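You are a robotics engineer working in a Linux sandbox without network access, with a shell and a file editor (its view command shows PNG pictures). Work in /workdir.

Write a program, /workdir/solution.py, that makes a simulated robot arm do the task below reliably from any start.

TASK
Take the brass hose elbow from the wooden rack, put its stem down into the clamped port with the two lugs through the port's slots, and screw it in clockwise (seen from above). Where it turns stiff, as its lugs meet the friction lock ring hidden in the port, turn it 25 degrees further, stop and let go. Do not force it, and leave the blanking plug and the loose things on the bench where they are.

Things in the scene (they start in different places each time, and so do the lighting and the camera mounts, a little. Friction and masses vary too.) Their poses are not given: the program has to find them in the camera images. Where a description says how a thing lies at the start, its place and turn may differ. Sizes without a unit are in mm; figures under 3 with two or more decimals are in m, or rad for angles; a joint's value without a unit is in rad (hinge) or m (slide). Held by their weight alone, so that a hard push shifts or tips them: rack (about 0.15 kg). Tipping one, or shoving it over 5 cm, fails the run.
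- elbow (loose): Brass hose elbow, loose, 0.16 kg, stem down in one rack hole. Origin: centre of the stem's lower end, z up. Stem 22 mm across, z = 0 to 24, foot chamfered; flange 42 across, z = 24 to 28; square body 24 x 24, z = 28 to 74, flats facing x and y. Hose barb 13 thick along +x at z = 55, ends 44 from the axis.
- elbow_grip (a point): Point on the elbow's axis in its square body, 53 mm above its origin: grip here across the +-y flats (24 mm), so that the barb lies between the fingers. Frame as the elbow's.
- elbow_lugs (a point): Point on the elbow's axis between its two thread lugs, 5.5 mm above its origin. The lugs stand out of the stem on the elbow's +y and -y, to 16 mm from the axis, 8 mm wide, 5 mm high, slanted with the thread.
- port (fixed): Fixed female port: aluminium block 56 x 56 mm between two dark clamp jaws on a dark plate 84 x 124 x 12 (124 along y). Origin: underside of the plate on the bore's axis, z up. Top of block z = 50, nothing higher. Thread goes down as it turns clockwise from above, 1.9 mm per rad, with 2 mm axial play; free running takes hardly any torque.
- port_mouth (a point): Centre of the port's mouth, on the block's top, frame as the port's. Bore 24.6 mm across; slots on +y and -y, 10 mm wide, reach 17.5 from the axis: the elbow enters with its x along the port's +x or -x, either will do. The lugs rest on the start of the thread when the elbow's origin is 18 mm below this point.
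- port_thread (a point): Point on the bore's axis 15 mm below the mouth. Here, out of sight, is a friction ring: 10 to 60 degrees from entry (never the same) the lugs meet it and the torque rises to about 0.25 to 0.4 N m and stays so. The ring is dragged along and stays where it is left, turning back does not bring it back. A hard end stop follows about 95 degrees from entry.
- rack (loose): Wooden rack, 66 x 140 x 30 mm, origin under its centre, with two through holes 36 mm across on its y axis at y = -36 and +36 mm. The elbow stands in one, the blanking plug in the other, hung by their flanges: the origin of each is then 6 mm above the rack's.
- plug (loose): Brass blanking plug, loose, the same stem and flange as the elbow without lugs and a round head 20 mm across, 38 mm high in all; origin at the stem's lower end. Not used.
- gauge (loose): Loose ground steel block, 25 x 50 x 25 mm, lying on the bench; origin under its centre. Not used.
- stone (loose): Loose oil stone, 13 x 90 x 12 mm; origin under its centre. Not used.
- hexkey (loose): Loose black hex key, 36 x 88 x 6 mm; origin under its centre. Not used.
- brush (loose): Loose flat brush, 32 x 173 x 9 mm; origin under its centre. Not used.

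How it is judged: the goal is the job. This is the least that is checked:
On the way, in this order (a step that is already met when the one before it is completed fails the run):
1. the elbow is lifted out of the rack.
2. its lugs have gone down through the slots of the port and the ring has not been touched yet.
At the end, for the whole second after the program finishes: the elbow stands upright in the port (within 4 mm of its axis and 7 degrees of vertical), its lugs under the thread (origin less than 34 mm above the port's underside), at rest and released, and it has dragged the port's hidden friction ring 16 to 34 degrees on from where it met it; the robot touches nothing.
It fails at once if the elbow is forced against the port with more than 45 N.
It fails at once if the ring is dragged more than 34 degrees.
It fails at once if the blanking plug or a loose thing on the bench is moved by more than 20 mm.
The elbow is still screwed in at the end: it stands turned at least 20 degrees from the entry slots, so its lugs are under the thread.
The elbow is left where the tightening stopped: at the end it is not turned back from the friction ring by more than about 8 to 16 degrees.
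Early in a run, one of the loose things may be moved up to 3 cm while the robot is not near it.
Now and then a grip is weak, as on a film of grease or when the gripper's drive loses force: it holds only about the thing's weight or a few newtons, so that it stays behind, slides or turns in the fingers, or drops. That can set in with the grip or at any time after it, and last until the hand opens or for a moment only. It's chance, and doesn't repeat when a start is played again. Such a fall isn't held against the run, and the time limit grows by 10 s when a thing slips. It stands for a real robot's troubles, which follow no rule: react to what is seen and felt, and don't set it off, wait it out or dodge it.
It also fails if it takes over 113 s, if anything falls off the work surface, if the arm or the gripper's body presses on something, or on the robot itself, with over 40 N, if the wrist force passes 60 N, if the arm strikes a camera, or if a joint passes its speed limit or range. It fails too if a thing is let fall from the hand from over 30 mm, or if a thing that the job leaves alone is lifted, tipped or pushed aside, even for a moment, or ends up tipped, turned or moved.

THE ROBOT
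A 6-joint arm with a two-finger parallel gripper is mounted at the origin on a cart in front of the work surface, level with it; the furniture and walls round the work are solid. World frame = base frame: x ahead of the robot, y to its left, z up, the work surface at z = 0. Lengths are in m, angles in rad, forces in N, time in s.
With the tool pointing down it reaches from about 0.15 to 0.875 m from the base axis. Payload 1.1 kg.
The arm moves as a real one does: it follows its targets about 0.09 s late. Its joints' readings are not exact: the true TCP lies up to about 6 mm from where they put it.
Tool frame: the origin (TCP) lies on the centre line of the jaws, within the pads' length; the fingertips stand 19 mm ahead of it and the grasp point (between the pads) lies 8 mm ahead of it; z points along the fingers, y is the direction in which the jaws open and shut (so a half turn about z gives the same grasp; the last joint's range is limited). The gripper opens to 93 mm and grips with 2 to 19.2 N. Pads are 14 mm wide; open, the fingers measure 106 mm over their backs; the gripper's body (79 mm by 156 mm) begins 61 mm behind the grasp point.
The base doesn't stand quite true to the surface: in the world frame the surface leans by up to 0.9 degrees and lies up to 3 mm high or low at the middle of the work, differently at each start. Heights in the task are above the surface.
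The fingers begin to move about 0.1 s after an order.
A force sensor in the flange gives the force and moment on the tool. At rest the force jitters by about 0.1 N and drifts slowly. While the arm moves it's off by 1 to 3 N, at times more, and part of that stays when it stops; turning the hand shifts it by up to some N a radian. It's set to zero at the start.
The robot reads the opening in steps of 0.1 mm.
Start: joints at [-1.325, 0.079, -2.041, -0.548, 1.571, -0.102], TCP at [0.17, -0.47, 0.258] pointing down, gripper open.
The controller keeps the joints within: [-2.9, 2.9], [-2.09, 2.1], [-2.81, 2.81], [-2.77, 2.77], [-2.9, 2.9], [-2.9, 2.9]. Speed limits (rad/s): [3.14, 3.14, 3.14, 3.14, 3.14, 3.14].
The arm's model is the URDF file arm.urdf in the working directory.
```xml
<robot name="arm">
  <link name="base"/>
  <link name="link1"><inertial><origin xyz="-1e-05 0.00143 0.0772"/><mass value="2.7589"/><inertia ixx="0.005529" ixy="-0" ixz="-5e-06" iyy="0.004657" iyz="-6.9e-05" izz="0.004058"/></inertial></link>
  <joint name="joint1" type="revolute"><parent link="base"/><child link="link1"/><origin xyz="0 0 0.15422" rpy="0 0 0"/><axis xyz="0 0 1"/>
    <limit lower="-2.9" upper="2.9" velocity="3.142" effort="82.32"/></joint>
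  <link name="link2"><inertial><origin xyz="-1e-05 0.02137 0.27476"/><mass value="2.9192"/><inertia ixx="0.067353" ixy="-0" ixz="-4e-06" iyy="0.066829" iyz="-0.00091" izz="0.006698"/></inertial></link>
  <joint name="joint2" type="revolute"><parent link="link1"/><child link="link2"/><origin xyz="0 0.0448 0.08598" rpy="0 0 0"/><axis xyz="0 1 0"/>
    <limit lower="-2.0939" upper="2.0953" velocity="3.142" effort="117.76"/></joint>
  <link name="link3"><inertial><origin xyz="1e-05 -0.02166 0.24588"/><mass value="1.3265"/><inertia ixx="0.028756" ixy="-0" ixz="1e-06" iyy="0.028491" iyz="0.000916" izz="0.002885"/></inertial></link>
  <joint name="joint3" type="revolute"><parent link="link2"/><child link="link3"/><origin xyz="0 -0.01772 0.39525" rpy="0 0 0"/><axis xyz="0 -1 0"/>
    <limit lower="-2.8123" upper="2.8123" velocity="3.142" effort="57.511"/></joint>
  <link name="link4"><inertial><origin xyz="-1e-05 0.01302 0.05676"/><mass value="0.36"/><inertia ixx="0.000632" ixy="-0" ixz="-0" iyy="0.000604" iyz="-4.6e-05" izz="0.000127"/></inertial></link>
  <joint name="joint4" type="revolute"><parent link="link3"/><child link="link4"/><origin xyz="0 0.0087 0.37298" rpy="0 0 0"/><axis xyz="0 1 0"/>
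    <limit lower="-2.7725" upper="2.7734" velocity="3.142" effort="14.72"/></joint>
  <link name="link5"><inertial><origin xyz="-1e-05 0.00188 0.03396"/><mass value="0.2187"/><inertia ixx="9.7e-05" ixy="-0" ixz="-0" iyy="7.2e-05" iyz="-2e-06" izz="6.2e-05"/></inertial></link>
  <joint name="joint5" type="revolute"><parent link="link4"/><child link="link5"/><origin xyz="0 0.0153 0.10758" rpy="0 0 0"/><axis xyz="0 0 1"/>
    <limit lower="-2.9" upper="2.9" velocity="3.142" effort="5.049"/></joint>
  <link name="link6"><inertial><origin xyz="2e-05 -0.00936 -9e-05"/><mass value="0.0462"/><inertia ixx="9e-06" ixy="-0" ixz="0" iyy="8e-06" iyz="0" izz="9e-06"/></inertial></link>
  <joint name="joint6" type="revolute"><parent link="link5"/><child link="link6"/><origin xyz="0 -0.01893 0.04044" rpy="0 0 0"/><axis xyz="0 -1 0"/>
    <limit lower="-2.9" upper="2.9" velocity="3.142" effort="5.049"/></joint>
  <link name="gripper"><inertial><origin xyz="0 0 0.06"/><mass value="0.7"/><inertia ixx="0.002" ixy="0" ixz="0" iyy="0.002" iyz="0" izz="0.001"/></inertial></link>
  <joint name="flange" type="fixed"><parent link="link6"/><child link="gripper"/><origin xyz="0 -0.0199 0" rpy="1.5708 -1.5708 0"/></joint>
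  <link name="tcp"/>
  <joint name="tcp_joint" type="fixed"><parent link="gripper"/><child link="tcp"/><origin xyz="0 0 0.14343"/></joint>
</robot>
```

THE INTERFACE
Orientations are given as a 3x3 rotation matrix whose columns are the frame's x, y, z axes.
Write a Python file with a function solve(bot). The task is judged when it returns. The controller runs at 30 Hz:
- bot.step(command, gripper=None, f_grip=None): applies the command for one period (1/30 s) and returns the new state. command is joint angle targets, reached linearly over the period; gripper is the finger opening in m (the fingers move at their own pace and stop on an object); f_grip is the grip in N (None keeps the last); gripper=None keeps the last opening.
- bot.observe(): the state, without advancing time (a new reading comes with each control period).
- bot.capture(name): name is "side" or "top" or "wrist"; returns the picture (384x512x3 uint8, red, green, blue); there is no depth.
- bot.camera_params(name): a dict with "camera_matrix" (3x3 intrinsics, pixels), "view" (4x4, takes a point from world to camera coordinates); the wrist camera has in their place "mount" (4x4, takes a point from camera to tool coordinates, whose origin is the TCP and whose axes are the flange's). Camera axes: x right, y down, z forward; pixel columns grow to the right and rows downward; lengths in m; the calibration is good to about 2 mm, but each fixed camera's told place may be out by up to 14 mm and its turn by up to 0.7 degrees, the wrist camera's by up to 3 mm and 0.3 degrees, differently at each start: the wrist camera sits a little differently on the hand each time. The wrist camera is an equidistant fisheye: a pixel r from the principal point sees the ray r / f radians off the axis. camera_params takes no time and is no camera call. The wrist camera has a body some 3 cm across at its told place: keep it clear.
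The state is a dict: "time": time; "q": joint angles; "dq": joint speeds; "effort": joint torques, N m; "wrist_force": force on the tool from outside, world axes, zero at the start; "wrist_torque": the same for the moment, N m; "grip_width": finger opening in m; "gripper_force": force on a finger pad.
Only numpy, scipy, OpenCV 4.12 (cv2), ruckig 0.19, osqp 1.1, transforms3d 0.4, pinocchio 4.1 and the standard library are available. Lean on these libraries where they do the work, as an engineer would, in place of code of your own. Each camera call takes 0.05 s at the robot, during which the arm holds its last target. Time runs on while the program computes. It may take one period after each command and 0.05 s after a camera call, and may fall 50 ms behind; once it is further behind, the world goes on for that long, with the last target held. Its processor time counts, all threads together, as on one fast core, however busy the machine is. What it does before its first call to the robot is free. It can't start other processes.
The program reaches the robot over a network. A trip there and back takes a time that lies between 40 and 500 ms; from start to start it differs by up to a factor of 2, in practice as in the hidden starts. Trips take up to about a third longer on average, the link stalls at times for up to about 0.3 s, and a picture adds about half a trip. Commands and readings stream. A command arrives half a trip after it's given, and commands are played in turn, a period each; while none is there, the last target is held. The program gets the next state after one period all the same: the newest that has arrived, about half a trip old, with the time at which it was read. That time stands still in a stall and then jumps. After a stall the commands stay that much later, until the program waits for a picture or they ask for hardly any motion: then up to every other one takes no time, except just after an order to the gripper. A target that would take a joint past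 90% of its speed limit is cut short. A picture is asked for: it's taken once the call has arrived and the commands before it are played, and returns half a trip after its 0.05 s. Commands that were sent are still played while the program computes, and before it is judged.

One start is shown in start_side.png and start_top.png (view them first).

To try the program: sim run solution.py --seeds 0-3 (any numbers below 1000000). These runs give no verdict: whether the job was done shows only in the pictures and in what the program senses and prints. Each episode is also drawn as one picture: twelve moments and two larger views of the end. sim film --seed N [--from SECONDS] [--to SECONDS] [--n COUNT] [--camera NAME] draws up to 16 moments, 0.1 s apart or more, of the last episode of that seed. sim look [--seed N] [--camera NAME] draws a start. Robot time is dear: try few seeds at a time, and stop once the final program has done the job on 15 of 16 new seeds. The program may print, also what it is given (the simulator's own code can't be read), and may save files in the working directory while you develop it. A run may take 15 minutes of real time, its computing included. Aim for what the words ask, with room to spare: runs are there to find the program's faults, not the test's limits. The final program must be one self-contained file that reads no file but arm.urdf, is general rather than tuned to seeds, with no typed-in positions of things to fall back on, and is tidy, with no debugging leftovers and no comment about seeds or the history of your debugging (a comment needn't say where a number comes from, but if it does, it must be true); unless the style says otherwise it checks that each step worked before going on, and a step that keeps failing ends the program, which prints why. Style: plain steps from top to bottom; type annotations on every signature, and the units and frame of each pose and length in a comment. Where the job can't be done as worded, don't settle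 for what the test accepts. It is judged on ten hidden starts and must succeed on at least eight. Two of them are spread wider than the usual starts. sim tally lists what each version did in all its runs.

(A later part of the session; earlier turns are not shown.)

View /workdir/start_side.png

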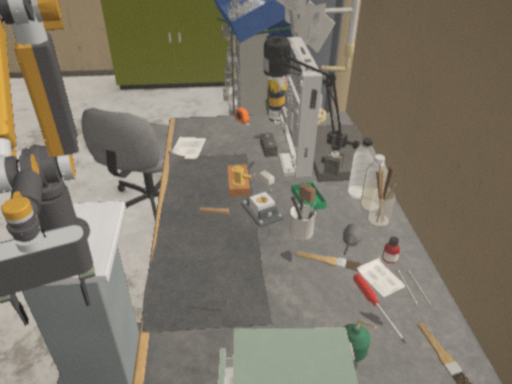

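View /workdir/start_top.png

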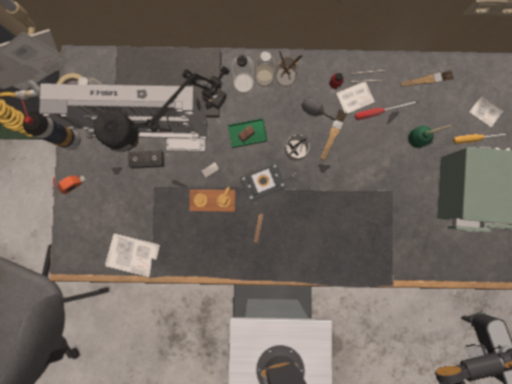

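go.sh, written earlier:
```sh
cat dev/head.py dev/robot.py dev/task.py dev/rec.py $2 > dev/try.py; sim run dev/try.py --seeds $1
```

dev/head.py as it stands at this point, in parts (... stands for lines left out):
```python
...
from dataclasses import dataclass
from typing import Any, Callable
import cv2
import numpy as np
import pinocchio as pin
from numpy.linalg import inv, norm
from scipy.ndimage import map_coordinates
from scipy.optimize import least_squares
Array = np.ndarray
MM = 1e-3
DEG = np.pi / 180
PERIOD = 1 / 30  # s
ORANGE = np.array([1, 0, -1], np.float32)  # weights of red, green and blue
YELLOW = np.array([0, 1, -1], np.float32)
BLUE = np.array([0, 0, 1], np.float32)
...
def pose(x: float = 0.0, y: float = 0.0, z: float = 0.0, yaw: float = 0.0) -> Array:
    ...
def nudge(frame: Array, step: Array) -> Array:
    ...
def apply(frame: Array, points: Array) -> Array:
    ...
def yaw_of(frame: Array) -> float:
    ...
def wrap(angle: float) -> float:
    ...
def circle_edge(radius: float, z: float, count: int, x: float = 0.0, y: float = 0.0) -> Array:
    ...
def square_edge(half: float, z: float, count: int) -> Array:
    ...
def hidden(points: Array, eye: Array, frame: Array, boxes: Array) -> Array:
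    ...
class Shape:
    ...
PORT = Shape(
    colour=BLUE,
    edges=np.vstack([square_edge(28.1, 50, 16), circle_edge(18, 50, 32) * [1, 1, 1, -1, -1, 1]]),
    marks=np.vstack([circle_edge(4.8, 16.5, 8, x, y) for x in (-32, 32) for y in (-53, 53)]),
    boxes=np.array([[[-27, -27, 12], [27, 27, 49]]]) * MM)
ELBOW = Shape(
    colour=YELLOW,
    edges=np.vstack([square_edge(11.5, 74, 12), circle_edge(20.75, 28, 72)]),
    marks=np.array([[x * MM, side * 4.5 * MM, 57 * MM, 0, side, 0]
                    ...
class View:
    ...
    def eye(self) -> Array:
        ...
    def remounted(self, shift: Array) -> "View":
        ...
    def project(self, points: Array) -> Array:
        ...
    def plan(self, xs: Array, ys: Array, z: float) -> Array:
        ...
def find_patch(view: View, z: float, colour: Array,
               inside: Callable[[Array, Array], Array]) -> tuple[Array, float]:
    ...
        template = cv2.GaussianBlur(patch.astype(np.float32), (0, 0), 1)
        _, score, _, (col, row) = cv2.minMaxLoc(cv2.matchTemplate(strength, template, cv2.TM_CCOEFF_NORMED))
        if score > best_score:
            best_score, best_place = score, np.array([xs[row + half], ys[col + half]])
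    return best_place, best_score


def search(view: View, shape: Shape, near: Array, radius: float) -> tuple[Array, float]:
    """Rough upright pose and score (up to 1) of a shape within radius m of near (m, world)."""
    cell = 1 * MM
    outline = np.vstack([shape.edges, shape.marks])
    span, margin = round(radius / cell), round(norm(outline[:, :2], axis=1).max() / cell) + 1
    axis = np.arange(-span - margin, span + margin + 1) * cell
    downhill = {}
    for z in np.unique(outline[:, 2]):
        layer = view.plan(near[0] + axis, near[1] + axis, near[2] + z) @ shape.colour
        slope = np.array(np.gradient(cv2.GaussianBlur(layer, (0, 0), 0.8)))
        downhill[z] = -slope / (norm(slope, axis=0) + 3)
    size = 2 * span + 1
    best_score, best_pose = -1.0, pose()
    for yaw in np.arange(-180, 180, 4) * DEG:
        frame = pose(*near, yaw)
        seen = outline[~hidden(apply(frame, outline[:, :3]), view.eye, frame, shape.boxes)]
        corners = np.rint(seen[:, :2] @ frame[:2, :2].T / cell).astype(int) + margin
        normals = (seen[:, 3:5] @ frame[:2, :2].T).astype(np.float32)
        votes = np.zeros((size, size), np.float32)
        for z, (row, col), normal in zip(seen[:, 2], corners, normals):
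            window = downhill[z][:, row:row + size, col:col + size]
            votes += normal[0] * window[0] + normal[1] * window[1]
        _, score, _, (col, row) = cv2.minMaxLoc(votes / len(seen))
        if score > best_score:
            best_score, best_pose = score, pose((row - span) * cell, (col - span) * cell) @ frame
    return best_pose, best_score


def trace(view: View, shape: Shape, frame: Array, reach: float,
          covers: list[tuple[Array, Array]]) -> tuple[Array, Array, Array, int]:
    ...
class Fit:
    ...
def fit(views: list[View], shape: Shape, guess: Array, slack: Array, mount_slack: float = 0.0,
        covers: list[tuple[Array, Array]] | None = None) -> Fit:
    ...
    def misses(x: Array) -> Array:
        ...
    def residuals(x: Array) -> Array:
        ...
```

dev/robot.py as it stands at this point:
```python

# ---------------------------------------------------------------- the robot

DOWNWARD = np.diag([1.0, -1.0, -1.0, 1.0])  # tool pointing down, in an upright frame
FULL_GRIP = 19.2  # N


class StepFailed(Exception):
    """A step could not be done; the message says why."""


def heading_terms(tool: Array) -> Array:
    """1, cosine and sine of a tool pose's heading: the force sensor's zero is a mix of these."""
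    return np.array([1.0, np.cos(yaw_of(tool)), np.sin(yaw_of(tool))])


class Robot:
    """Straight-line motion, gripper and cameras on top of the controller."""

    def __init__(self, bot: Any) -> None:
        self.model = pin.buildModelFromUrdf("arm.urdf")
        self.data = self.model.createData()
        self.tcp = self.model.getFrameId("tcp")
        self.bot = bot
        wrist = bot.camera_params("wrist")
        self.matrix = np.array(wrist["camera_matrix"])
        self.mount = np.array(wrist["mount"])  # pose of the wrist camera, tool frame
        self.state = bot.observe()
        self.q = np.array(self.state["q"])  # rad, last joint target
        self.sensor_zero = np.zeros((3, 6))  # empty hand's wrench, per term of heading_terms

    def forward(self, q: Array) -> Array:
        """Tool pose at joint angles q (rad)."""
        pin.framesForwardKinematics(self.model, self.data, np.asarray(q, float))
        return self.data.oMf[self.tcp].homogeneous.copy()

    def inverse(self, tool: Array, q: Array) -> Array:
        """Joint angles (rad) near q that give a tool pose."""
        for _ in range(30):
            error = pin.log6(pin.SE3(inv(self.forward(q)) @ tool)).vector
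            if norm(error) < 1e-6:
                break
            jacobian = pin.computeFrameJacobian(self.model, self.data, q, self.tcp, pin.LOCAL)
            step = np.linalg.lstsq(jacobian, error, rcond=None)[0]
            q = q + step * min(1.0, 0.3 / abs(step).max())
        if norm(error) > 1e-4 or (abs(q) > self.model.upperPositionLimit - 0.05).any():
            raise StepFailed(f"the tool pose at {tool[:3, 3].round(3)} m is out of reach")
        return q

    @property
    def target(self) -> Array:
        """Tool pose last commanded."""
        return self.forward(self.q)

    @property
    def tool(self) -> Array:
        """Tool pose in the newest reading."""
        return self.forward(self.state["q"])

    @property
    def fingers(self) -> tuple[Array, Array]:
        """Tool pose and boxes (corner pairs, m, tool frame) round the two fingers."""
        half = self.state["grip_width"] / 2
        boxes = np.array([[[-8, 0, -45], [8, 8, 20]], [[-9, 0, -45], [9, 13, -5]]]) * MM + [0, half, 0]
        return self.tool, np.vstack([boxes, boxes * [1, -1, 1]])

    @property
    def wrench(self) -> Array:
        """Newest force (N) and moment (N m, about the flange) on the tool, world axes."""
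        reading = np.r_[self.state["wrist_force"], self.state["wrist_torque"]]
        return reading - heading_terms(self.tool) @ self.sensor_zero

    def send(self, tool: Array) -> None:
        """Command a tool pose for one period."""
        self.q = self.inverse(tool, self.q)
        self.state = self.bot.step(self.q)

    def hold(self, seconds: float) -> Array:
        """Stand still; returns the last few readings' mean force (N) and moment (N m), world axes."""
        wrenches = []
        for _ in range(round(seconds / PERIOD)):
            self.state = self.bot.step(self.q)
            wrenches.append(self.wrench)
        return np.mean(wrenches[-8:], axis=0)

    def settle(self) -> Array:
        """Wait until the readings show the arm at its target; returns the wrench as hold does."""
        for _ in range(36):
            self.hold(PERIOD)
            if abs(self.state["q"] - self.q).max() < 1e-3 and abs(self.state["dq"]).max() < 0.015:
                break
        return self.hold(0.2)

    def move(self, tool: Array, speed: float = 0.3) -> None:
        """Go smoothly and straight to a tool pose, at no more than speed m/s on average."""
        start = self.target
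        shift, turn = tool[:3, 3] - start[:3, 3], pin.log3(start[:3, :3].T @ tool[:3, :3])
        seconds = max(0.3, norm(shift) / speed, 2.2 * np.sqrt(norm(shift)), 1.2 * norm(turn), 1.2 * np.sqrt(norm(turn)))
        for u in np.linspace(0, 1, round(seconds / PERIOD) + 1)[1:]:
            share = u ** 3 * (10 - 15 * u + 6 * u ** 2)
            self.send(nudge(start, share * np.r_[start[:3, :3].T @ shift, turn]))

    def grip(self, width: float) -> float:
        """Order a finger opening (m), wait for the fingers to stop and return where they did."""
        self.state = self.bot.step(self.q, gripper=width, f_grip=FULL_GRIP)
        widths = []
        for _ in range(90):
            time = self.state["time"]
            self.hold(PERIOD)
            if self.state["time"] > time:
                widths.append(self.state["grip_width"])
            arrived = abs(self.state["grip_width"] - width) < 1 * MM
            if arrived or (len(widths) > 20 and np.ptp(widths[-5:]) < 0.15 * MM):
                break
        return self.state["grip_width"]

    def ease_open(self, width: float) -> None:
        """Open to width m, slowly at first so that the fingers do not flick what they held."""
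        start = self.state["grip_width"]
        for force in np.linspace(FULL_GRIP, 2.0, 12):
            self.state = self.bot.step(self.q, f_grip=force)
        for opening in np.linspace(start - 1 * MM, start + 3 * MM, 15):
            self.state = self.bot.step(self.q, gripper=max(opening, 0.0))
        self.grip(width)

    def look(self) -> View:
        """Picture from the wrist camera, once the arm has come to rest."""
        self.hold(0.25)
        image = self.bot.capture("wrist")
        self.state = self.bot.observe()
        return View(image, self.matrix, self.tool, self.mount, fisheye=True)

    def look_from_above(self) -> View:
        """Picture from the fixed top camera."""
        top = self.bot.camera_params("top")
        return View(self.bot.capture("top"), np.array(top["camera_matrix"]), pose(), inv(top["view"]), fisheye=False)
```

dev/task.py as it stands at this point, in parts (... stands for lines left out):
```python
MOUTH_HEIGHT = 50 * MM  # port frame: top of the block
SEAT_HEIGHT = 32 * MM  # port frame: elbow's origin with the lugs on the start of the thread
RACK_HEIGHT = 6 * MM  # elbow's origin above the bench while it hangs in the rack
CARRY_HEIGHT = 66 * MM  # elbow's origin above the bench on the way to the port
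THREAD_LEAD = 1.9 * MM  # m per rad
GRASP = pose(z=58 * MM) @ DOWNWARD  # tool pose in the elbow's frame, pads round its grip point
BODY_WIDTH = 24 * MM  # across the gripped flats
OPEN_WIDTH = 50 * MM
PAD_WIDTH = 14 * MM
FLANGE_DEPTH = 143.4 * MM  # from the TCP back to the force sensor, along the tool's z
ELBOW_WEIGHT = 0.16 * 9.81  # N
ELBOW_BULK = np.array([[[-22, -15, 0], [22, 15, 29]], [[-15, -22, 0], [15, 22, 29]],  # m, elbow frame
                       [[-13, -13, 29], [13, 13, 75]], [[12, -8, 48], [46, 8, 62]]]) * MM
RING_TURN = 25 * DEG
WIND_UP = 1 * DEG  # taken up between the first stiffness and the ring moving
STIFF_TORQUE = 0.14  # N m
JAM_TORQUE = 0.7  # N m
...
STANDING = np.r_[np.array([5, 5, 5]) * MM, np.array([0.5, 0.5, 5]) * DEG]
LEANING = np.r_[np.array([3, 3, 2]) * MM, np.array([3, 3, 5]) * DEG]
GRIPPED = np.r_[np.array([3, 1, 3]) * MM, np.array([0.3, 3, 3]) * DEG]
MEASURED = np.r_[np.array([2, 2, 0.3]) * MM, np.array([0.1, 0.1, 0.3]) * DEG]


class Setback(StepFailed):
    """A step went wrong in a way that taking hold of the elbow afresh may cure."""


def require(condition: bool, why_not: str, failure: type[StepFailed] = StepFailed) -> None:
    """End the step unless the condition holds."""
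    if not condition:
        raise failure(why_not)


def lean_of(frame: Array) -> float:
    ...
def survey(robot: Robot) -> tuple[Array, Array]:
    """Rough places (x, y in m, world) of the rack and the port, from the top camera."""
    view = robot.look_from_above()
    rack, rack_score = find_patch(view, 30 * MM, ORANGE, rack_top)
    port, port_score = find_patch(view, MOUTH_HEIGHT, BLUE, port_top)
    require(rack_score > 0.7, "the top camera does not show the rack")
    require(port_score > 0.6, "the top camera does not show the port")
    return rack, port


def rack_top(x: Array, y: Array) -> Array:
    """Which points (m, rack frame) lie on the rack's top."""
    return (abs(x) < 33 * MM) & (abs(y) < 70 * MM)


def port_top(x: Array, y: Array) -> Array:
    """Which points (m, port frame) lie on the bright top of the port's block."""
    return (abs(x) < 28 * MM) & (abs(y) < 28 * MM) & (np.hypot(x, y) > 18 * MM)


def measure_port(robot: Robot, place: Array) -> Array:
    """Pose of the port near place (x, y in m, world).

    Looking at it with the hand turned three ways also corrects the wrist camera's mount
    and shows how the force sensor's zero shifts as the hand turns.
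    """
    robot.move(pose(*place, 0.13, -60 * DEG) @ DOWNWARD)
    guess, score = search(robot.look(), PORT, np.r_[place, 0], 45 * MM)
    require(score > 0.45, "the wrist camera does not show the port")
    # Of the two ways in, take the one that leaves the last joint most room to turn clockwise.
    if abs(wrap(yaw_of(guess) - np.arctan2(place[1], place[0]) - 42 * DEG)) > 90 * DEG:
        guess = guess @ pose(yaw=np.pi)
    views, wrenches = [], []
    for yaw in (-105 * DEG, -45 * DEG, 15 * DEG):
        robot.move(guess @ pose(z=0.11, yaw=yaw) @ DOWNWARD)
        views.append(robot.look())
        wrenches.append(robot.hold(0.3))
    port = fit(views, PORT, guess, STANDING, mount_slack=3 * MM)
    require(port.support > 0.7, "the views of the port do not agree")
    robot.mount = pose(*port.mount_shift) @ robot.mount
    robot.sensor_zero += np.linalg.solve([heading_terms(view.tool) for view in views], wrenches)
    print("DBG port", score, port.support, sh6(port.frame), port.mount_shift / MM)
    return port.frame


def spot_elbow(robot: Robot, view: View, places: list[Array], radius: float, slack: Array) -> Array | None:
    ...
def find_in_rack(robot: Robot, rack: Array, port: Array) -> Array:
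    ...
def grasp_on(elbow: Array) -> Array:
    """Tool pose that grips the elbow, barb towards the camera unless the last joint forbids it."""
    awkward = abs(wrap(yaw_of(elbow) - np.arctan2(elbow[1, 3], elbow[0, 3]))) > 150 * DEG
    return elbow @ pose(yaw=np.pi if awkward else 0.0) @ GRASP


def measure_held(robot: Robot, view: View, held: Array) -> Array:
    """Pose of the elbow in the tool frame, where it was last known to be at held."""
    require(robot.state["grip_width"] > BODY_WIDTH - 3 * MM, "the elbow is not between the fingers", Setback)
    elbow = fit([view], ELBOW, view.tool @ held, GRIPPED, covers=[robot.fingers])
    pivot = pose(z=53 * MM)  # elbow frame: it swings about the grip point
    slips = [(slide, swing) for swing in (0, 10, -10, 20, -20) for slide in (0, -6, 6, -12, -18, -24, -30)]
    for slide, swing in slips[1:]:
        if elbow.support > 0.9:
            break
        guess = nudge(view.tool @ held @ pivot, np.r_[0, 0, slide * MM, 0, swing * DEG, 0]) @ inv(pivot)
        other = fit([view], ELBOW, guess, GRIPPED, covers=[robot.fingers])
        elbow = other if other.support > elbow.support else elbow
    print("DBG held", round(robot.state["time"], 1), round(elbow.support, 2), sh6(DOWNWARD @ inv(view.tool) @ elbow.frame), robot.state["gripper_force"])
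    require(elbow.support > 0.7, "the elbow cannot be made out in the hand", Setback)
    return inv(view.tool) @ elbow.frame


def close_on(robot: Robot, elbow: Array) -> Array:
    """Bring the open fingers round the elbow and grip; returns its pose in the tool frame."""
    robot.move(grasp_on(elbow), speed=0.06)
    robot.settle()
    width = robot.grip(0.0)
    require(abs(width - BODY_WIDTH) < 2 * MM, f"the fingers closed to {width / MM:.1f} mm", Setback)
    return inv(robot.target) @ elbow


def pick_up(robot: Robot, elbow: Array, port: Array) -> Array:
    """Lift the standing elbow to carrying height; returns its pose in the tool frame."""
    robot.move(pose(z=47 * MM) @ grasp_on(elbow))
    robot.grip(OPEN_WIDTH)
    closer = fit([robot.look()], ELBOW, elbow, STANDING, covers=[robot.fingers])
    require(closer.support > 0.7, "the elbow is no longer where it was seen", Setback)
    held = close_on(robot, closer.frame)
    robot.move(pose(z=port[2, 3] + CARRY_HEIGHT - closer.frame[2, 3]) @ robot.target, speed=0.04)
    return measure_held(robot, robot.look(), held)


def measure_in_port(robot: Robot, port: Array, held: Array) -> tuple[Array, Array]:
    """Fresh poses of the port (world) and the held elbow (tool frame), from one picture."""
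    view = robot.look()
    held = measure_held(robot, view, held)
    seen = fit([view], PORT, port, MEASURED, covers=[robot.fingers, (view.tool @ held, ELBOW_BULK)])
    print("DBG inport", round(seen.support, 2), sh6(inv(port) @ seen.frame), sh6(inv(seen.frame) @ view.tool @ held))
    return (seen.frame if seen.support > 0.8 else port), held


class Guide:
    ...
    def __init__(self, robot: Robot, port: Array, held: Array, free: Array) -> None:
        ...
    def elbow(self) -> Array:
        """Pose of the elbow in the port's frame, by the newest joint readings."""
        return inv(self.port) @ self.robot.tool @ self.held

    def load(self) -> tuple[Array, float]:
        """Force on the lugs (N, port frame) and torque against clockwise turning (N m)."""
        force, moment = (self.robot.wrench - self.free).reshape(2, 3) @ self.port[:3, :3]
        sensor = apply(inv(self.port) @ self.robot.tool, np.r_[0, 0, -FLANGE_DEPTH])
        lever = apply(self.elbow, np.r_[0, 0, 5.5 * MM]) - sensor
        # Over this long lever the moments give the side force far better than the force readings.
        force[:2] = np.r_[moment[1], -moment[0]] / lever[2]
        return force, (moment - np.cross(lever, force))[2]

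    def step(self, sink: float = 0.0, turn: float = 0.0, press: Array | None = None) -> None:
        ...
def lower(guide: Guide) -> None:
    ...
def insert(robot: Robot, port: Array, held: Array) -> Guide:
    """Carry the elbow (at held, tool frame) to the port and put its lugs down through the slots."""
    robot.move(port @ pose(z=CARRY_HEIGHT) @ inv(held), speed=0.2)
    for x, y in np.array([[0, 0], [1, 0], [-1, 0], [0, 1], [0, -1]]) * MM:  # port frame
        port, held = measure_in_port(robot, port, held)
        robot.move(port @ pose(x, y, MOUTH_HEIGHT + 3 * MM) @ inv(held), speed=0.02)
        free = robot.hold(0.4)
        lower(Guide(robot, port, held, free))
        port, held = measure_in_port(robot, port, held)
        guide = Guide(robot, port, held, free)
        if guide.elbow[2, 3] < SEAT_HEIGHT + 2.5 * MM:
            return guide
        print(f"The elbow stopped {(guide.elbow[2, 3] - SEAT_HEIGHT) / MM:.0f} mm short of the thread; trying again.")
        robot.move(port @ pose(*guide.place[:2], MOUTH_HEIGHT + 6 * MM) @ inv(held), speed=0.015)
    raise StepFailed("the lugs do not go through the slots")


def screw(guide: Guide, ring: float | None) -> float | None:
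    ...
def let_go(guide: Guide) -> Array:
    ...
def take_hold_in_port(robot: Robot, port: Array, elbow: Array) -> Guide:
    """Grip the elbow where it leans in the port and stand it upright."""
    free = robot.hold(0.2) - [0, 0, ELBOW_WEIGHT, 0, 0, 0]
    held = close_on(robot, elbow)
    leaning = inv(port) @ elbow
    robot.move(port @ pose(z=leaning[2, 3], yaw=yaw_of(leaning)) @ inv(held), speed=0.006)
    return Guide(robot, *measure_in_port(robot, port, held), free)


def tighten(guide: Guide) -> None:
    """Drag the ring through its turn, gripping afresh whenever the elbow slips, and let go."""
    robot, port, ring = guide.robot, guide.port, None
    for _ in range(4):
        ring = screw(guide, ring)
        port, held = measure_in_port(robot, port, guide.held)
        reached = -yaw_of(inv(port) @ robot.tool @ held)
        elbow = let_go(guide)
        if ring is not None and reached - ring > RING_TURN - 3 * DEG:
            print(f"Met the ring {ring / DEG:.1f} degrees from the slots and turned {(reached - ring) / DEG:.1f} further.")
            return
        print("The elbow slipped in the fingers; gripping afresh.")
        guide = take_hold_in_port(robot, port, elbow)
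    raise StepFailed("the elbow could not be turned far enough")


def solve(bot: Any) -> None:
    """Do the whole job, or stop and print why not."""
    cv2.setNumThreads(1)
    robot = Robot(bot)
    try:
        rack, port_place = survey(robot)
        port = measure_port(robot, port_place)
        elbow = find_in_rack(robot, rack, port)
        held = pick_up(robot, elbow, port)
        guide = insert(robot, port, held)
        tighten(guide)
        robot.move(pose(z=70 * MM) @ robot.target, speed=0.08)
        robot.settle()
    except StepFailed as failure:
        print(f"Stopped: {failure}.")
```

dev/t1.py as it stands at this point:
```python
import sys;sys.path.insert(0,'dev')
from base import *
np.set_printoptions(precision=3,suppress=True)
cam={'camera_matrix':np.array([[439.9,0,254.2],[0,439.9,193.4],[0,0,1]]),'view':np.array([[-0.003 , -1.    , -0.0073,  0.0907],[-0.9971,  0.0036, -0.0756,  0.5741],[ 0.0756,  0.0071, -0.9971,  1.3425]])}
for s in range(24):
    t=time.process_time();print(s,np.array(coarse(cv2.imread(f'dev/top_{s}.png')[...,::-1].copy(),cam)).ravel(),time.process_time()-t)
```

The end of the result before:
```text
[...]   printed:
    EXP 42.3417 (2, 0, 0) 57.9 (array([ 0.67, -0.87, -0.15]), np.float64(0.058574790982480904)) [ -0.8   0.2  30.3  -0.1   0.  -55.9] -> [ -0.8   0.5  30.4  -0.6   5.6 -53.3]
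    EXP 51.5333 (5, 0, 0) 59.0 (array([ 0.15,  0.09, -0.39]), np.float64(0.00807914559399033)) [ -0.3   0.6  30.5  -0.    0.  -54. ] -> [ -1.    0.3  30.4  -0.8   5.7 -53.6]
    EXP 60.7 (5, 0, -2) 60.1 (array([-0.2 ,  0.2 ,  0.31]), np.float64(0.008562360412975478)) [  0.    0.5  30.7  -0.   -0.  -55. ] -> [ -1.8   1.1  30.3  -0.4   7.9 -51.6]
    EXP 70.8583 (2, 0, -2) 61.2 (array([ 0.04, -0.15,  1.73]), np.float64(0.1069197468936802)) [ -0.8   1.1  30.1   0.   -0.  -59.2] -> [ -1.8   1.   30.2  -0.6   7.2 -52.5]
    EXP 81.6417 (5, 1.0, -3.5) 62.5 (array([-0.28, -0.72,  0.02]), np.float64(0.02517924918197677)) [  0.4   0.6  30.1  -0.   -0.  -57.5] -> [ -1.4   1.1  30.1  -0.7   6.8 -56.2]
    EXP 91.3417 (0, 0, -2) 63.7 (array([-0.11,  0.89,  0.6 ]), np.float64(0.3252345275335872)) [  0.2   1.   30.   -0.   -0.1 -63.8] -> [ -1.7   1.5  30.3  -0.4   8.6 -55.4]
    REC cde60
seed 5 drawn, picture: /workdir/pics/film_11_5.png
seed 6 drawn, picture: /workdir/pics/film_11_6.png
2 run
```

```bash
cd /workdir; sed -i 's/\[(2,0,0),.*(0,0,-2)\]/[(3,0,4),(3,1,2),(3,1,3.5),(5,1,2),(5,1.5,1),(1.5,1,3)]/' dev/exp1.py; sh dev/go.sh 5-6 dev/exp1.py | grep -v DBG
```

```text
seed 5: ran (85.23 s, 0.91 s of it while the program computed)
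  peaks (forces smoothed over 0.04 s; joint_speed as a share of its limit): {'wrist_N': 8.88, 'joint_speed': 0.63}
  printed:
    EXP 38.65 (3, 0, 4) 53.7 (array([-1.09,  1.19,  0.3 ]), np.float64(0.01774216730232949)) [ -0.4   0.5  31.3   0.    0.  -50.7] -> [ -0.6  -0.1  31.1  -0.9   5.4 -49.8]
    EXP 47.05 (3, 1, 2) 54.9 (array([-0.49,  0.7 ,  0.21]), np.float64(0.04149180589711627)) [  0.1   0.7  30.9   0.    0.  -51.9] -> [ -1.1   0.1  30.8  -0.8   5.7 -49.7]
    EXP 55.9083 (3, 1, 3.5) 56.1 (array([-0.13,  1.53, -0.15]), np.float64(0.05199120386677472)) [ -0.2   0.7  30.7  -0.    0.  -53.1] -> [ -1.   -0.2  30.8  -1.    5.3 -51.1]
    EXP 64.4333 (5, 1, 2) 57.3 (array([-0.6 , -0.41,  1.11]), np.float64(0.03012586062814323)) [ -0.3   0.3  30.7  -0.    0.  -52.3] -> [ -1.2   0.1  30.6  -0.9   5.5 -50.9]
    EXP 73.3 (5, 1.5, 1) 58.6 (array([-1.39,  1.92,  0.07]), np.float64(0.027323258227138453)) [  0.4   0.7  30.8   0.    0.  -53.6] -> [ -1.   -0.   30.8  -1.    5.4 -53.1]
    EXP 82.0333 (1.5, 1, 3) 59.7 (array([0.89, 2.01, 0.  ]), np.float64(0.15703852959130524)) [ -0.1   0.9  30.6  -0.    0.1 -58.2] -> [ -0.7   0.4  30.6  -0.9   5.2 -54.9]
    REC 1b132
seed 6: ran (91.8 s, 1.04 s of it while the program computed)
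  peaks (forces smoothed over 0.04 s; joint_speed as a share of its limit): {'wrist_N': 9.19, 'joint_speed': 0.49}
  printed:
    EXP 42.8583 (3, 0, 4) 57.7 (array([-0.1 ,  0.39, -0.45]), np.float64(0.00984372903142066)) [ -1.    0.3  30.6  -0.    0.  -54.7] -> [ -0.8  -0.3  30.4  -0.8   4.8 -53.9]
    EXP 51.875 (3, 1, 2) 58.8 (array([-0.38, -0.04, -0.18]), np.float64(0.047553809594241485)) [ -0.4   0.5  29.7  -0.    0.  -55.8] -> [ -0.7   0.2  30.4  -0.6   5.6 -53.2]
    EXP 61.075 (3, 1, 3.5) 60.1 (array([-1.71,  2.96,  0.92]), np.float64(0.036783869420295996)) [  0.2   0.6  30.    0.    0.  -57. ] -> [ -1.   -0.2  30.3  -0.8   4.9 -55.4]
    EXP 70.225 (5, 1, 2) 61.1 (array([-0.29,  0.58,  0.31]), np.float64(0.005381740234628492)) [ -0.1   0.2  29.9  -0.    0.  -56.1] -> [ -0.8  -0.   30.3  -0.8   4.9 -56. ]
    EXP 79.2167 (5, 1.5, 1) 62.1 (array([-0.97,  1.75, -0.13]), np.float64(0.023671111618721978)) [  0.6   0.4  30.4   0.    0.1 -57.1] -> [ -0.6   0.2  30.4  -0.8   4.9 -56.5]
    EXP 88.4583 (1.5, 1, 3) 63.1 (array([-1.33, -0.01, -0.33]), np.float64(0.09009934930818145)) [ -0.2   0.2  29.7  -0.1   0.1 -61.6] -> [ -0.3   0.3  30.   -0.7   4.6 -58.7]
    REC cde60
seed 5 drawn, picture: /workdir/pics/film_13_5.png
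seed 6 drawn, picture: /workdir/pics/film_13_6.png
2 run
```

```bash
cd /workdir; python - <<'E'
s=open('dev/head.py').read()
s=s.replace('''def search(view: View, shape: Shape, near: Array, radius: float) -> tuple[Array, float]:
    """Rough upright pose and score (up to 1) of a shape within radius m of near (m, world)."""
    cell = 1 * MM
    outline = np.vstack([shape.edges, shape.marks])
''','''def search(view: View, shape: Shape, near: Array, radius: float, lean: float = 0.0) -> tuple[Array, float]:
    """Rough pose and score (up to 1) of a shape within radius m of near (m, world).

    It may have any heading, and is taken to lean by lean rad towards its own +x.
    """
    cell = 1 * MM
    outline = np.vstack([shape.edges, shape.marks])
    outline[:, 0] += np.sin(lean) * outline[:, 2]
''').replace("    return best_pose, best_score","    return nudge(best_pose, np.r_[0, 0, 0, 0, lean, 0]), best_score")
open('dev/head.py','w').write(s)
s=open('dev/robot.py').read()
s=s.replace('''        seconds = max(0.3''','''        base_turn = wrap(bearing_of(tool) - bearing_of(start))
        if abs(self.q[5] + base_turn + turn[2]) > np.pi:  # the last joint must go the long way round
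            turn *= 1 - 2 * np.pi / norm(turn)
        seconds = max(0.3''')
open('dev/robot.py','w').write(s)
s=open('dev/head.py').read()
s=s.replace('''def wrap(''','''def bearing_of(frame: Array) -> float:
    """Direction (rad) in which a pose lies, seen from the robot's base."""
    return float(np.arctan2(frame[1, 3], frame[0, 3]))


def lean_of(frame: Array) -> float:
    """Angle (rad) between a pose's z axis and its parent's."""
    return float(np.arccos(np.clip(frame[2, 2], -1, 1)))


def wrap(''')
open('dev/head.py','w').write(s)
E
cat > dev/task.py <<'E'


# ---------------------------------------------------------------- the task

MOUTH_HEIGHT = 50 * MM  # port frame: top of the block
SEAT_HEIGHT = 32 * MM  # port frame: elbow's origin with the lugs on the start of the thread
RACK_TOP = 30 * MM  # above the bench
HANG_HEIGHT = 6 * MM  # elbow's origin above the bench while it hangs in the rack
CARRY_HEIGHT = 70 * MM  # elbow's origin above the bench on the way to the port
LOOK_HEIGHT = 160 * MM  # TCP above the bench, clear of the elbow wherever that stands
THREAD_LEAD = 1.9 * MM  # m per rad
GRASP = pose(z=58 * MM) @ DOWNWARD  # tool pose in the elbow's frame, pads round its grip point
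BODY_WIDTH = 24 * MM  # across the gripped flats
OPEN_WIDTH = 50 * MM  # between the pads, clear of the elbow
PAD_WIDTH = 14 * MM  # along the tool's x
SENSOR_POINT = np.array([0, 0, -143.4]) * MM  # tool frame
LUG_POINT = np.array([0, 0, 5.5]) * MM  # elbow frame
GRIP_POINT = np.array([0, 0, 53]) * MM  # elbow frame
ELBOW_BULK = np.array([[[-22, -15, 0], [22, 15, 29]], [[-15, -22, 0], [15, 22, 29]],  # boxes, elbow frame
                       [[-13, -13, 29], [13, 13, 75]], [[12, -8, 48], [46, 8, 62]]]) * MM
ELBOW_WEIGHT = 0.16 * 9.81  # N
RING_TURN = 25 * DEG
WIND_UP = 1.5 * DEG  # elastic turn between feeling stiff and the ring moving
SPRING_BACK = 3 * DEG  # elastic turn that comes back when the torque is taken off
STIFF_TORQUE = 0.13  # N m
JAM_TORQUE = 0.65  # N m

# How far off a guessed pose may be, along (m) and about (rad) its own x, y and z.
STANDING = np.r_[np.array([5, 5, 5]) * MM, np.array([0.5, 0.5, 5]) * DEG]
LEANING = np.r_[np.array([3, 3, 2]) * MM, np.array([3, 3, 5]) * DEG]
GRIPPED = np.r_[np.array([3, 1, 3]) * MM, np.array([0.3, 3, 3]) * DEG]
MEASURED = np.r_[np.array([2, 2, 0.3]) * MM, np.array([0.1, 0.1, 0.3]) * DEG]


class Setback(StepFailed):
    """A step went wrong in a way that taking hold of the elbow afresh may cure."""


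def require(condition: bool, why_not: str, failure: type[StepFailed] = StepFailed) -> None:
    """End the step unless the condition holds."""
    if not condition:
        raise failure(why_not)


# Step 1: find the rack and the port.


def rack_top(x: Array, y: Array) -> Array:
    """Which points (m, rack frame) lie on the rack's top."""
    return (abs(x) < 33 * MM) & (abs(y) < 70 * MM)


def port_top(x: Array, y: Array) -> Array:
    """Which points (m, port frame) lie on the bright top of the port's block."""
    return (abs(x) < 28 * MM) & (abs(y) < 28 * MM) & (np.hypot(x, y) > 18 * MM)


def survey(robot: Robot) -> tuple[Array, Array]:
    """Rough places (x, y in m, world) of the rack and the port, from the top camera."""
    for _ in range(3):
        view = robot.look_from_above()
        rack, rack_score = find_patch(view, RACK_TOP, ORANGE, rack_top)
        port, port_score = find_patch(view, MOUTH_HEIGHT, BLUE, port_top)
        if rack_score > 0.7 and port_score > 0.6:
            return rack, port
    raise StepFailed("the top camera does not show both the rack and the port")


def measure_port(robot: Robot, place: Array) -> Array:
    """Pose of the port near place (x, y in m, world).

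    Looking at it with the hand turned three ways also corrects the wrist camera's mount
    and shows how the force sensor's zero shifts as the hand turns.
    """
    for yaw in (-60 * DEG, -20 * DEG, -100 * DEG):
        robot.move(pose(*place, 130 * MM, yaw) @ DOWNWARD)
        guess, score = search(robot.look(), PORT, np.r_[place, 0], 45 * MM)
        if score > 0.55:
            break
    else:
        raise StepFailed("the wrist camera does not show the port")
    # Of the two ways in, take the one that leaves the last joint most room to turn clockwise.
    if abs(wrap(yaw_of(guess) - bearing_of(guess) - 42 * DEG)) > 90 * DEG:
        guess = guess @ pose(yaw=np.pi)
    views, wrenches = [], []
    for yaw in (-105 * DEG, -45 * DEG, 15 * DEG):
        robot.move(guess @ pose(z=110 * MM, yaw=yaw) @ DOWNWARD)
        views.append(robot.look())
        wrenches.append(robot.hold(0.3))
    port = fit(views, PORT, guess, STANDING, mount_slack=3 * MM)
    print("DBG port", round(score, 2), round(port.support, 2), sh6(port.frame), port.mount_shift / MM)
    require(port.support > 0.6, "the views of the port do not agree")
    robot.mount = pose(*port.mount_shift) @ robot.mount
    robot.sensor_zero += np.linalg.solve([heading_terms(view.tool) for view in views], wrenches)
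    return port.frame


# Step 2: find the elbow and lift it.


def fit_elbow(robot: Robot, view: View, guesses: list[Array], slack: Array) -> Fit:
    """The first good fit of the elbow that starts from one of the guessed poses, or else the best."""
    fits = []
    for guess in guesses:
        fits.append(fit([view], ELBOW, guess, slack, covers=[robot.fingers]))
        if fits[-1].support > 0.88:
            break
    return max(fits, key=lambda found: found.support)


def find_elbow(robot: Robot, rack: Array, port: Array, port_first: bool) -> tuple[Array, Array]:
    """Pose of the standing elbow, and its slack: in the rack, at the port or on the bench between.

    rack is the rack's rough place (x, y in m, world).
    """
    # Centre (m, world), radius (m), slack, and each way to stand: (height above the bench in m, lean in rad).
    in_rack = (rack, 100 * MM, STANDING, [(HANG_HEIGHT, 0.0), (RACK_TOP, 0.0)])
    at_port = (port[:2, 3], 30 * MM, LEANING, [(height, lean * DEG) for lean in (5, -3, 13, 21, -11)
                                               for height in (SEAT_HEIGHT, MOUTH_HEIGHT - 3 * MM)])
    between = ((rack + port[:2, 3]) / 2, 140 * MM, STANDING, [(0.0, 0.0)])
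    for yaw in (0.0, -50 * DEG):
        for centre, radius, slack, stances in [at_port, in_rack, between] if port_first else [in_rack, at_port, between]:
            robot.move(pose(*centre, LOOK_HEIGHT, yaw) @ pose(x=-25 * MM) @ DOWNWARD)
            view = robot.look()
            for height, lean in stances:
                guess, score = search(view, ELBOW, np.r_[centre, port[2, 3] + height], radius, lean)
                elbow = fit_elbow(robot, view, [guess], slack)
                print("DBG spot", round(score, 2), round(elbow.support, 2), sh6(elbow.frame))
                if score > 0.5 and elbow.support > 0.75:
                    return elbow.frame, slack
    raise StepFailed("the elbow is not standing in the rack, at the port or between them")


def measure_loose(robot: Robot, elbow: Array, slack: Array) -> Array:
    """Pose of the loose elbow below the open fingers, given roughly by elbow."""
    guesses = [nudge(elbow, np.r_[0, 0, 0, 0, lean * DEG, yaw * DEG])
               for yaw in (0, 7, -7) for lean in (0, 4, -4, -8)]
    found = fit_elbow(robot, robot.look(), guesses, slack)
    print("DBG loose", round(robot.state["time"], 1), round(found.support, 2), sh6(found.frame))
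    require(found.support > 0.65, "the elbow is not where it was expected", Setback)
    return found.frame


def measure_held(robot: Robot, view: View, held: Array) -> Array:
    """Pose of the elbow in the tool frame, where it was last known to be at held."""
    require(robot.state["grip_width"] > BODY_WIDTH - 3 * MM, "the elbow has slid out of the fingers", Setback)
    pivot = pose(*GRIP_POINT)
    guesses = [nudge(view.tool @ held @ pivot, np.r_[0, 0, slide * MM, 0, swing * DEG, 0]) @ inv(pivot)
               for swing in (0, 9, -9, 18, -18) for slide in (0, -6, 6, -12, 12, -18, -24, -30)]
    found = fit_elbow(robot, view, guesses, GRIPPED)
    print("DBG held", round(robot.state["time"], 1), round(found.support, 2), sh6(DOWNWARD @ inv(view.tool) @ found.frame), round(robot.state["gripper_force"], 1))
    require(found.support > 0.6, "the elbow cannot be made out in the hand")
    return inv(view.tool) @ found.frame


def grasp_on(elbow: Array) -> Array:
    """Tool pose that grips the elbow, barb towards the camera unless the last joint forbids it."""
    awkward = abs(wrap(yaw_of(elbow) - bearing_of(elbow))) > 155 * DEG
    return elbow @ pose(yaw=np.pi if awkward else 0.0) @ GRASP


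def approach(robot: Robot, elbow: Array, slack: Array) -> Array:
    """Bring the open fingers just above the elbow; returns its pose as seen from there."""
    robot.move(grasp_on(elbow) @ pose(z=-47 * MM))
    robot.grip(OPEN_WIDTH)
    return measure_loose(robot, elbow, slack)


def close_on(robot: Robot, elbow: Array) -> Array:
    """Bring the open fingers round the elbow and grip; returns its pose in the tool frame."""
    robot.move(grasp_on(elbow), speed=0.06)
    robot.settle()
    width = robot.grip(0.0)
    require(abs(width - BODY_WIDTH) < 2 * MM, f"the fingers closed to {width / MM:.1f} mm", Setback)
    return inv(robot.target) @ elbow


def pick_up(robot: Robot, elbow: Array, port: Array) -> Array:
    """Lift the standing elbow to carrying height; returns its pose in the tool frame.

    If it slips on the way up, it is put back where it stood.
    """
    gripped = close_on(robot, elbow)
    robot.move(pose(z=port[2, 3] + CARRY_HEIGHT - elbow[2, 3]) @ robot.target, speed=0.045)
    held = measure_held(robot, robot.look(), gripped)
    slip = inv(gripped) @ held
    if abs(slip[2, 3]) > 5 * MM or lean_of(slip) > 7 * DEG or robot.state["gripper_force"] < FULL_GRIP / 2:
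        robot.move(pose(z=30 * MM) @ elbow @ inv(held), speed=0.045)
        robot.move(pose(z=1 * MM) @ elbow @ inv(held), speed=0.03)
        robot.settle()
        raise Setback("the grip gave while lifting")
    return held


# Step 3: put its lugs down through the slots.


def measure_together(robot: Robot, port: Array, held: Array) -> tuple[Array, Array]:
    """Fresh poses of the port (world) and the held elbow (tool frame), from one picture."""
    view = robot.look()
    held = measure_held(robot, view, held)
    seen = fit([view], PORT, port, MEASURED, covers=[robot.fingers, (view.tool @ held, ELBOW_BULK)])
    print("DBG   inport", round(seen.support, 2), sh6(inv(seen.frame) @ view.tool @ held))
    return (seen.frame if seen.support > 0.8 else port), held


class Guide:
    """Leads the held elbow along and about the port's axis, giving way to the port's forces."""

    def __init__(self, robot: Robot, port: Array, held: Array, free: Array) -> None:
        self.robot = robot
        self.port = port  # pose, world
        self.held = held  # elbow's pose, tool frame
        self.free = free  # wrench read while the held elbow touches nothing
        start = inv(port) @ robot.target @ held
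        self.place = start[:3, 3].copy()  # m, port frame: commanded origin of the elbow
        self.angle = -yaw_of(start)  # rad, commanded, clockwise from the slots
        self.tilt = pin.log3((pose(yaw=self.angle) @ start)[:3, :3])  # rad, commanded, about the elbow's axes

    @property
    def elbow(self) -> Array:
        """Pose of the elbow in the port's frame, by the newest joint readings."""
        return inv(self.port) @ self.robot.tool @ self.held

    def load(self) -> tuple[Array, float]:
        """Force on the lugs (N, port frame) and torque against clockwise turning (N m)."""
        force, moment = (self.robot.wrench - self.free).reshape(2, 3) @ self.port[:3, :3]
        lever = apply(self.elbow, LUG_POINT) - apply(inv(self.port) @ self.robot.tool, SENSOR_POINT)
        # Over this long lever the moments give the side force far better than the force readings.
        force[:2] = np.r_[moment[1], -moment[0]] / lever[2]
        return force, float((moment - np.cross(lever, force))[2])

    def step(self, sink: float = 0.0, turn: float = 0.0, lean: float = 0.0, press: Array | None = None) -> None:
        """One period of sinking at sink m/s, screwing at turn rad/s and tilting to lean rad towards the barb.

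        With press (N, port frame) the height gives way too, and the elbow bears on the port with that force.
        """
        force = self.load()[0]
        excess = force * [1, 1, 0] if press is None else force + press
        ignored = np.array([0.4, 0.4, 1.2])  # N
        give = np.clip((excess - np.clip(excess, -ignored, ignored)) * 0.3 * MM, -1.5 * MM, 1.5 * MM)  # m/s
        self.place += (give - [0, 0, sink + THREAD_LEAD * turn]) * PERIOD
        self.angle += turn * PERIOD
        self.tilt += np.clip([0, lean, 0] - self.tilt, -7 * DEG * PERIOD, 7 * DEG * PERIOD)
        elbow = nudge(self.port @ pose(*self.place, -self.angle), np.r_[0, 0, 0, self.tilt])
        self.robot.send(elbow @ inv(self.held))

    def stand_up(self) -> None:
        """Tilt the elbow onto the port's axis."""
        while norm(self.tilt) > 0.1 * DEG:
            self.step(press=np.zeros(3))


def seated(elbow: Array) -> bool:
    """Whether an elbow pose (port frame) has the lugs down on the thread."""
    return bool(norm(elbow[:2, 3]) < 4 * MM and elbow[2, 3] < SEAT_HEIGHT + 2.5 * MM)


def lower(guide: Guide) -> None:
    """Lower the elbow into the port until something stops it, then take the load off."""
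    while guide.place[2] > SEAT_HEIGHT - 3 * MM:
        near_seat = guide.elbow[2, 3] < SEAT_HEIGHT + 1.5 * MM
        if guide.load()[0][2] > (3.0 if near_seat else 6.0):  # N
            break
        guide.step(sink=(2 if guide.place[2] < SEAT_HEIGHT + 2 * MM else 5) * MM)
    guide.place[2] = guide.elbow[2, 3] + 0.5 * MM
    for _ in range(15):
        guide.step()


def insert(robot: Robot, port: Array, held: Array) -> Guide:
    """Carry the elbow (at held, tool frame) to the port and put its lugs down through the slots."""
    if held[0, 0] < 0:  # gripped the other way round, so it enters the other way round
        port = port @ pose(yaw=np.pi)
    robot.move(port @ pose(z=CARRY_HEIGHT) @ inv(held), speed=0.2)
    for x, y in np.array([[0, 0], [-1, 0], [1, 0], [0, 1], [0, -1]]) * MM:  # port frame
        port, held = measure_together(robot, port, held)
        robot.move(port @ pose(x, y, MOUTH_HEIGHT + 3 * MM) @ inv(held), speed=0.025)
        free = robot.hold(0.5)
        lower(Guide(robot, port, held, free))
        port, held = measure_together(robot, port, held)
        guide = Guide(robot, port, held, free)
        if seated(guide.elbow):
            return guide
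        print(f"The elbow stopped {(guide.elbow[2, 3] - SEAT_HEIGHT) / MM:.0f} mm above the thread; trying again.")
        robot.move(port @ pose(*guide.place[:2], MOUTH_HEIGHT + 6 * MM) @ inv(held), speed=0.012)
    raise StepFailed("the lugs do not go through the slots")


def take_hold_in_port(robot: Robot, port: Array, elbow: Array) -> Guide:
    """Grip the elbow where it leans in the port and stand it upright."""
    free = robot.hold(0.3) - [0, 0, ELBOW_WEIGHT, 0, 0, 0]
    held = close_on(robot, elbow)
    Guide(robot, port, held, free).stand_up()
    return Guide(robot, *measure_together(robot, port, held), free)


def bring_to_port(robot: Robot, rack: Array, port: Array) -> Guide:
    """Steps 2 and 3, begun again from wherever the elbow stands if the grip gives."""
    port_first = False
    for _ in range(4):
        elbow, slack = find_elbow(robot, rack, port, port_first)
        try:
            elbow = approach(robot, elbow, slack)
            if seated(inv(port) @ elbow):
                reversed_entry = abs(yaw_of(inv(port) @ elbow)) > 90 * DEG
                return take_hold_in_port(robot, port @ pose(yaw=np.pi if reversed_entry else 0.0), elbow)
            return insert(robot, port, pick_up(robot, elbow, port))
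        except Setback as setback:
            print(f"Starting again: {setback}.")
        robot.grip(OPEN_WIDTH)
        hand = robot.target[:3, 3]  # m, world
        port_first = norm(hand[:2] - port[:2, 3]) < norm(hand[:2] - rack)
        robot.move(robot.target @ pose(z=min(hand[2] - LOOK_HEIGHT, 0.0)), speed=0.1)
    raise StepFailed("the elbow could not be brought to the port")


# Step 4: screw it in, and step 5: let go.


def screw(guide: Guide, ring: float | None) -> float | None:
    """Turn clockwise until the ring has been dragged far enough, the grip gives or the elbow jams.

    ring, like the result, is where the elbow first turned stiff (rad from the slots), if it has.
    """
    robot = guide.robot
    guide.stand_up()
    square = min(robot.state["grip_width"], BODY_WIDTH)  # m: opening with the flats square on the pads
    stiff_since = None
    while guide.angle < (78 * DEG if ring is None else ring + WIND_UP + RING_TURN):
        guide.step(turn=10 * DEG, press=np.zeros(3))
        # An elbow that turns in the fingers prises them apart.
        twist = (robot.state["grip_width"] - square) / PAD_WIDTH
        angle, torque = -yaw_of(guide.elbow) - twist, guide.load()[1]
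        caught_in_slot = angle < 6 * DEG and torque > 2 * STIFF_TORQUE
        if abs(twist) > 3 * DEG or torque > JAM_TORQUE or caught_in_slot:
            break
        if torque < STIFF_TORQUE or angle < 6 * DEG:
            stiff_since = None
        elif stiff_since is None:
            stiff_since = angle
        elif ring is None and angle > stiff_since + 3 * DEG:
            ring = stiff_since
    robot.settle()
    print("DBG screw", round(robot.state["time"], 1), guide.load())
    return ring


def let_go(guide: Guide, reached: float) -> Array:
    """Unload the elbow, which was turned to reached rad, and open the fingers; returns its pose."""
    turn = reached - SPRING_BACK - guide.angle  # rad
    # Its barb tips the loose elbow against the bore. Laid there by hand, it does not fall and skid.
    lean = 3.5 * DEG
    press = np.r_[0.7 * np.cos(reached), -0.7 * np.sin(reached), -2.5]  # N, port frame
    steps = 15 + round(abs(turn) / DEG)
    for _ in range(steps):
        guide.step(turn=turn / (steps * PERIOD), lean=lean, press=np.zeros(3))
    for _ in range(45):
        guide.step(lean=lean, press=press)
    guide.robot.ease_open(OPEN_WIDTH)
    return measure_loose(guide.robot, guide.port @ guide.elbow, LEANING)


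def tighten(guide: Guide) -> tuple[Guide, float]:
    """Drag the ring through its turn, gripping afresh if need be; also returns the angle reached (rad)."""
    robot, ring = guide.robot, None
    for _ in range(5):
        ring = screw(guide, ring)
        port, held = measure_together(robot, guide.port, guide.held)
        reached = -yaw_of(inv(port) @ robot.tool @ held)
        if ring is not None and reached - ring - WIND_UP > RING_TURN - 2.5 * DEG:
            print(f"Stiff at {ring / DEG:.1f} degrees from the slots, turned on to {reached / DEG:.1f}.")
            return guide, reached
        elbow = let_go(guide, reached)
        require(ring is not None or reached < 72 * DEG, "the elbow never turned stiff")
        print(f"The elbow slipped or caught at {reached / DEG:.1f} degrees; gripping afresh.")
        guide = take_hold_in_port(robot, port, elbow)
    raise StepFailed("the elbow could not be turned far enough")


def release(guide: Guide, reached: float) -> None:
    """Leave the elbow upright where the tightening stopped (reached, rad) and draw the hand back."""
    robot = guide.robot
    elbow = let_go(guide, reached)
    for _ in range(2):
        if left_well(inv(guide.port) @ elbow, reached) or robot.state["time"] > 98:
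            break
        print("The elbow settled badly; setting it down again.")
        guide = take_hold_in_port(robot, guide.port, elbow)
        elbow = let_go(guide, reached)
    robot.move(robot.target @ pose(z=-70 * MM), speed=0.08)
    robot.settle()
    left = inv(guide.port) @ elbow  # port frame
    print(f"Left at {-yaw_of(left) / DEG:.1f} degrees, leaning {lean_of(left) / DEG:.1f}, "
          f"{norm(left[:2, 3]) / MM:.1f} mm off the axis and {left[2, 3] / MM:.1f} mm high.")
    require(left_well(left, reached), "the elbow does not stay upright where the tightening stopped")


def left_well(elbow: Array, reached: float) -> bool:
    """Whether an elbow pose (port frame) is seated, upright and close to the angle reached (rad)."""
    return seated(elbow) and lean_of(elbow) < 6.1 * DEG and abs(reached + yaw_of(elbow)) < 8 * DEG


def solve(bot: Any) -> None:
    """Do the whole job, or stop and print why not."""
    cv2.setNumThreads(1)
    robot = Robot(bot)
    try:
        rack, port_place = survey(robot)
        port = measure_port(robot, port_place)
        guide = bring_to_port(robot, rack, port)
        guide, reached = tighten(guide)
        release(guide, reached)
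        print("Done.")
    except StepFailed as failure:
        print(f"Stopped: {failure}.")
E
for s in $(seq 24 79); do f=$(sim look --seed $s --camera top | awk '{print $2}'); mv $f dev/top_$s.png; done
cat dev/head.py dev/robot.py dev/task.py > dev/full.py
cat > dev/t9.py <<'E'
import sys;sys.path.insert(0,'dev')
from full import *
K=np.array([[439.9,0,254.2],[0,439.9,193.4],[0,0,1]]);V=np.array([[-0.003 , -1.    , -0.0073,  0.0907],[-0.9971,  0.0036, -0.0756,  0.5741],[ 0.0756,  0.0071, -0.9971,  1.3425],[0,0,0,1]])
R=[]
for s in range(80):
    im=cv2.imread(f'dev/top_{s}.png')[...,::-1].copy();row=[s]
    for z,c,f in(.03,ORANGE,rack_top),(.05,BLUE,port_top):
        v=View(im.copy(),K,pose(),inv(V),False);p,sc=find_patch(v,z,c,f)
        cv2.circle(v.image,tuple(v.project(np.r_[p,z]).astype(int)),28,(70,70,70),-1)
        p2,s2=find_patch(v,z,c,f);row+=[*p,sc,s2]
    R.append(row+[*p2])
R=np.array(R);np.set_printoptions(precision=2,suppress=True,linewidth=200);print(R.min(0),R.max(0),sep='\n');print(R[np.argsort(R[:,7]-R[:,8])[:6]])
E
python dev/t9.py
```

```text
[ 0.    0.38  0.13  0.95  0.52  0.41 -0.2   0.8   0.48  0.64 -0.04]
[79.    0.61  0.39  0.99  0.81  0.64  0.1   0.96  0.7   0.72  0.32]
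[[20.    0.42  0.2   0.97  0.74  0.53  0.    0.89  0.7   0.7  -0.  ]
 [ 1.    0.52  0.33  0.97  0.72  0.57 -0.11  0.88  0.68  0.72 -0.01]
 [44.    0.55  0.22  0.98  0.61  0.56 -0.1   0.88  0.67  0.7  -0.03]
 [52.    0.5   0.27  0.98  0.8   0.55 -0.06  0.91  0.69  0.69 -0.02]
 [74.    0.43  0.36  0.95  0.79  0.57 -0.05  0.89  0.67  0.7  -0.03]
 [10.    0.45  0.33  0.98  0.7   0.52 -0.14  0.93  0.7   0.7   0.01]]
```

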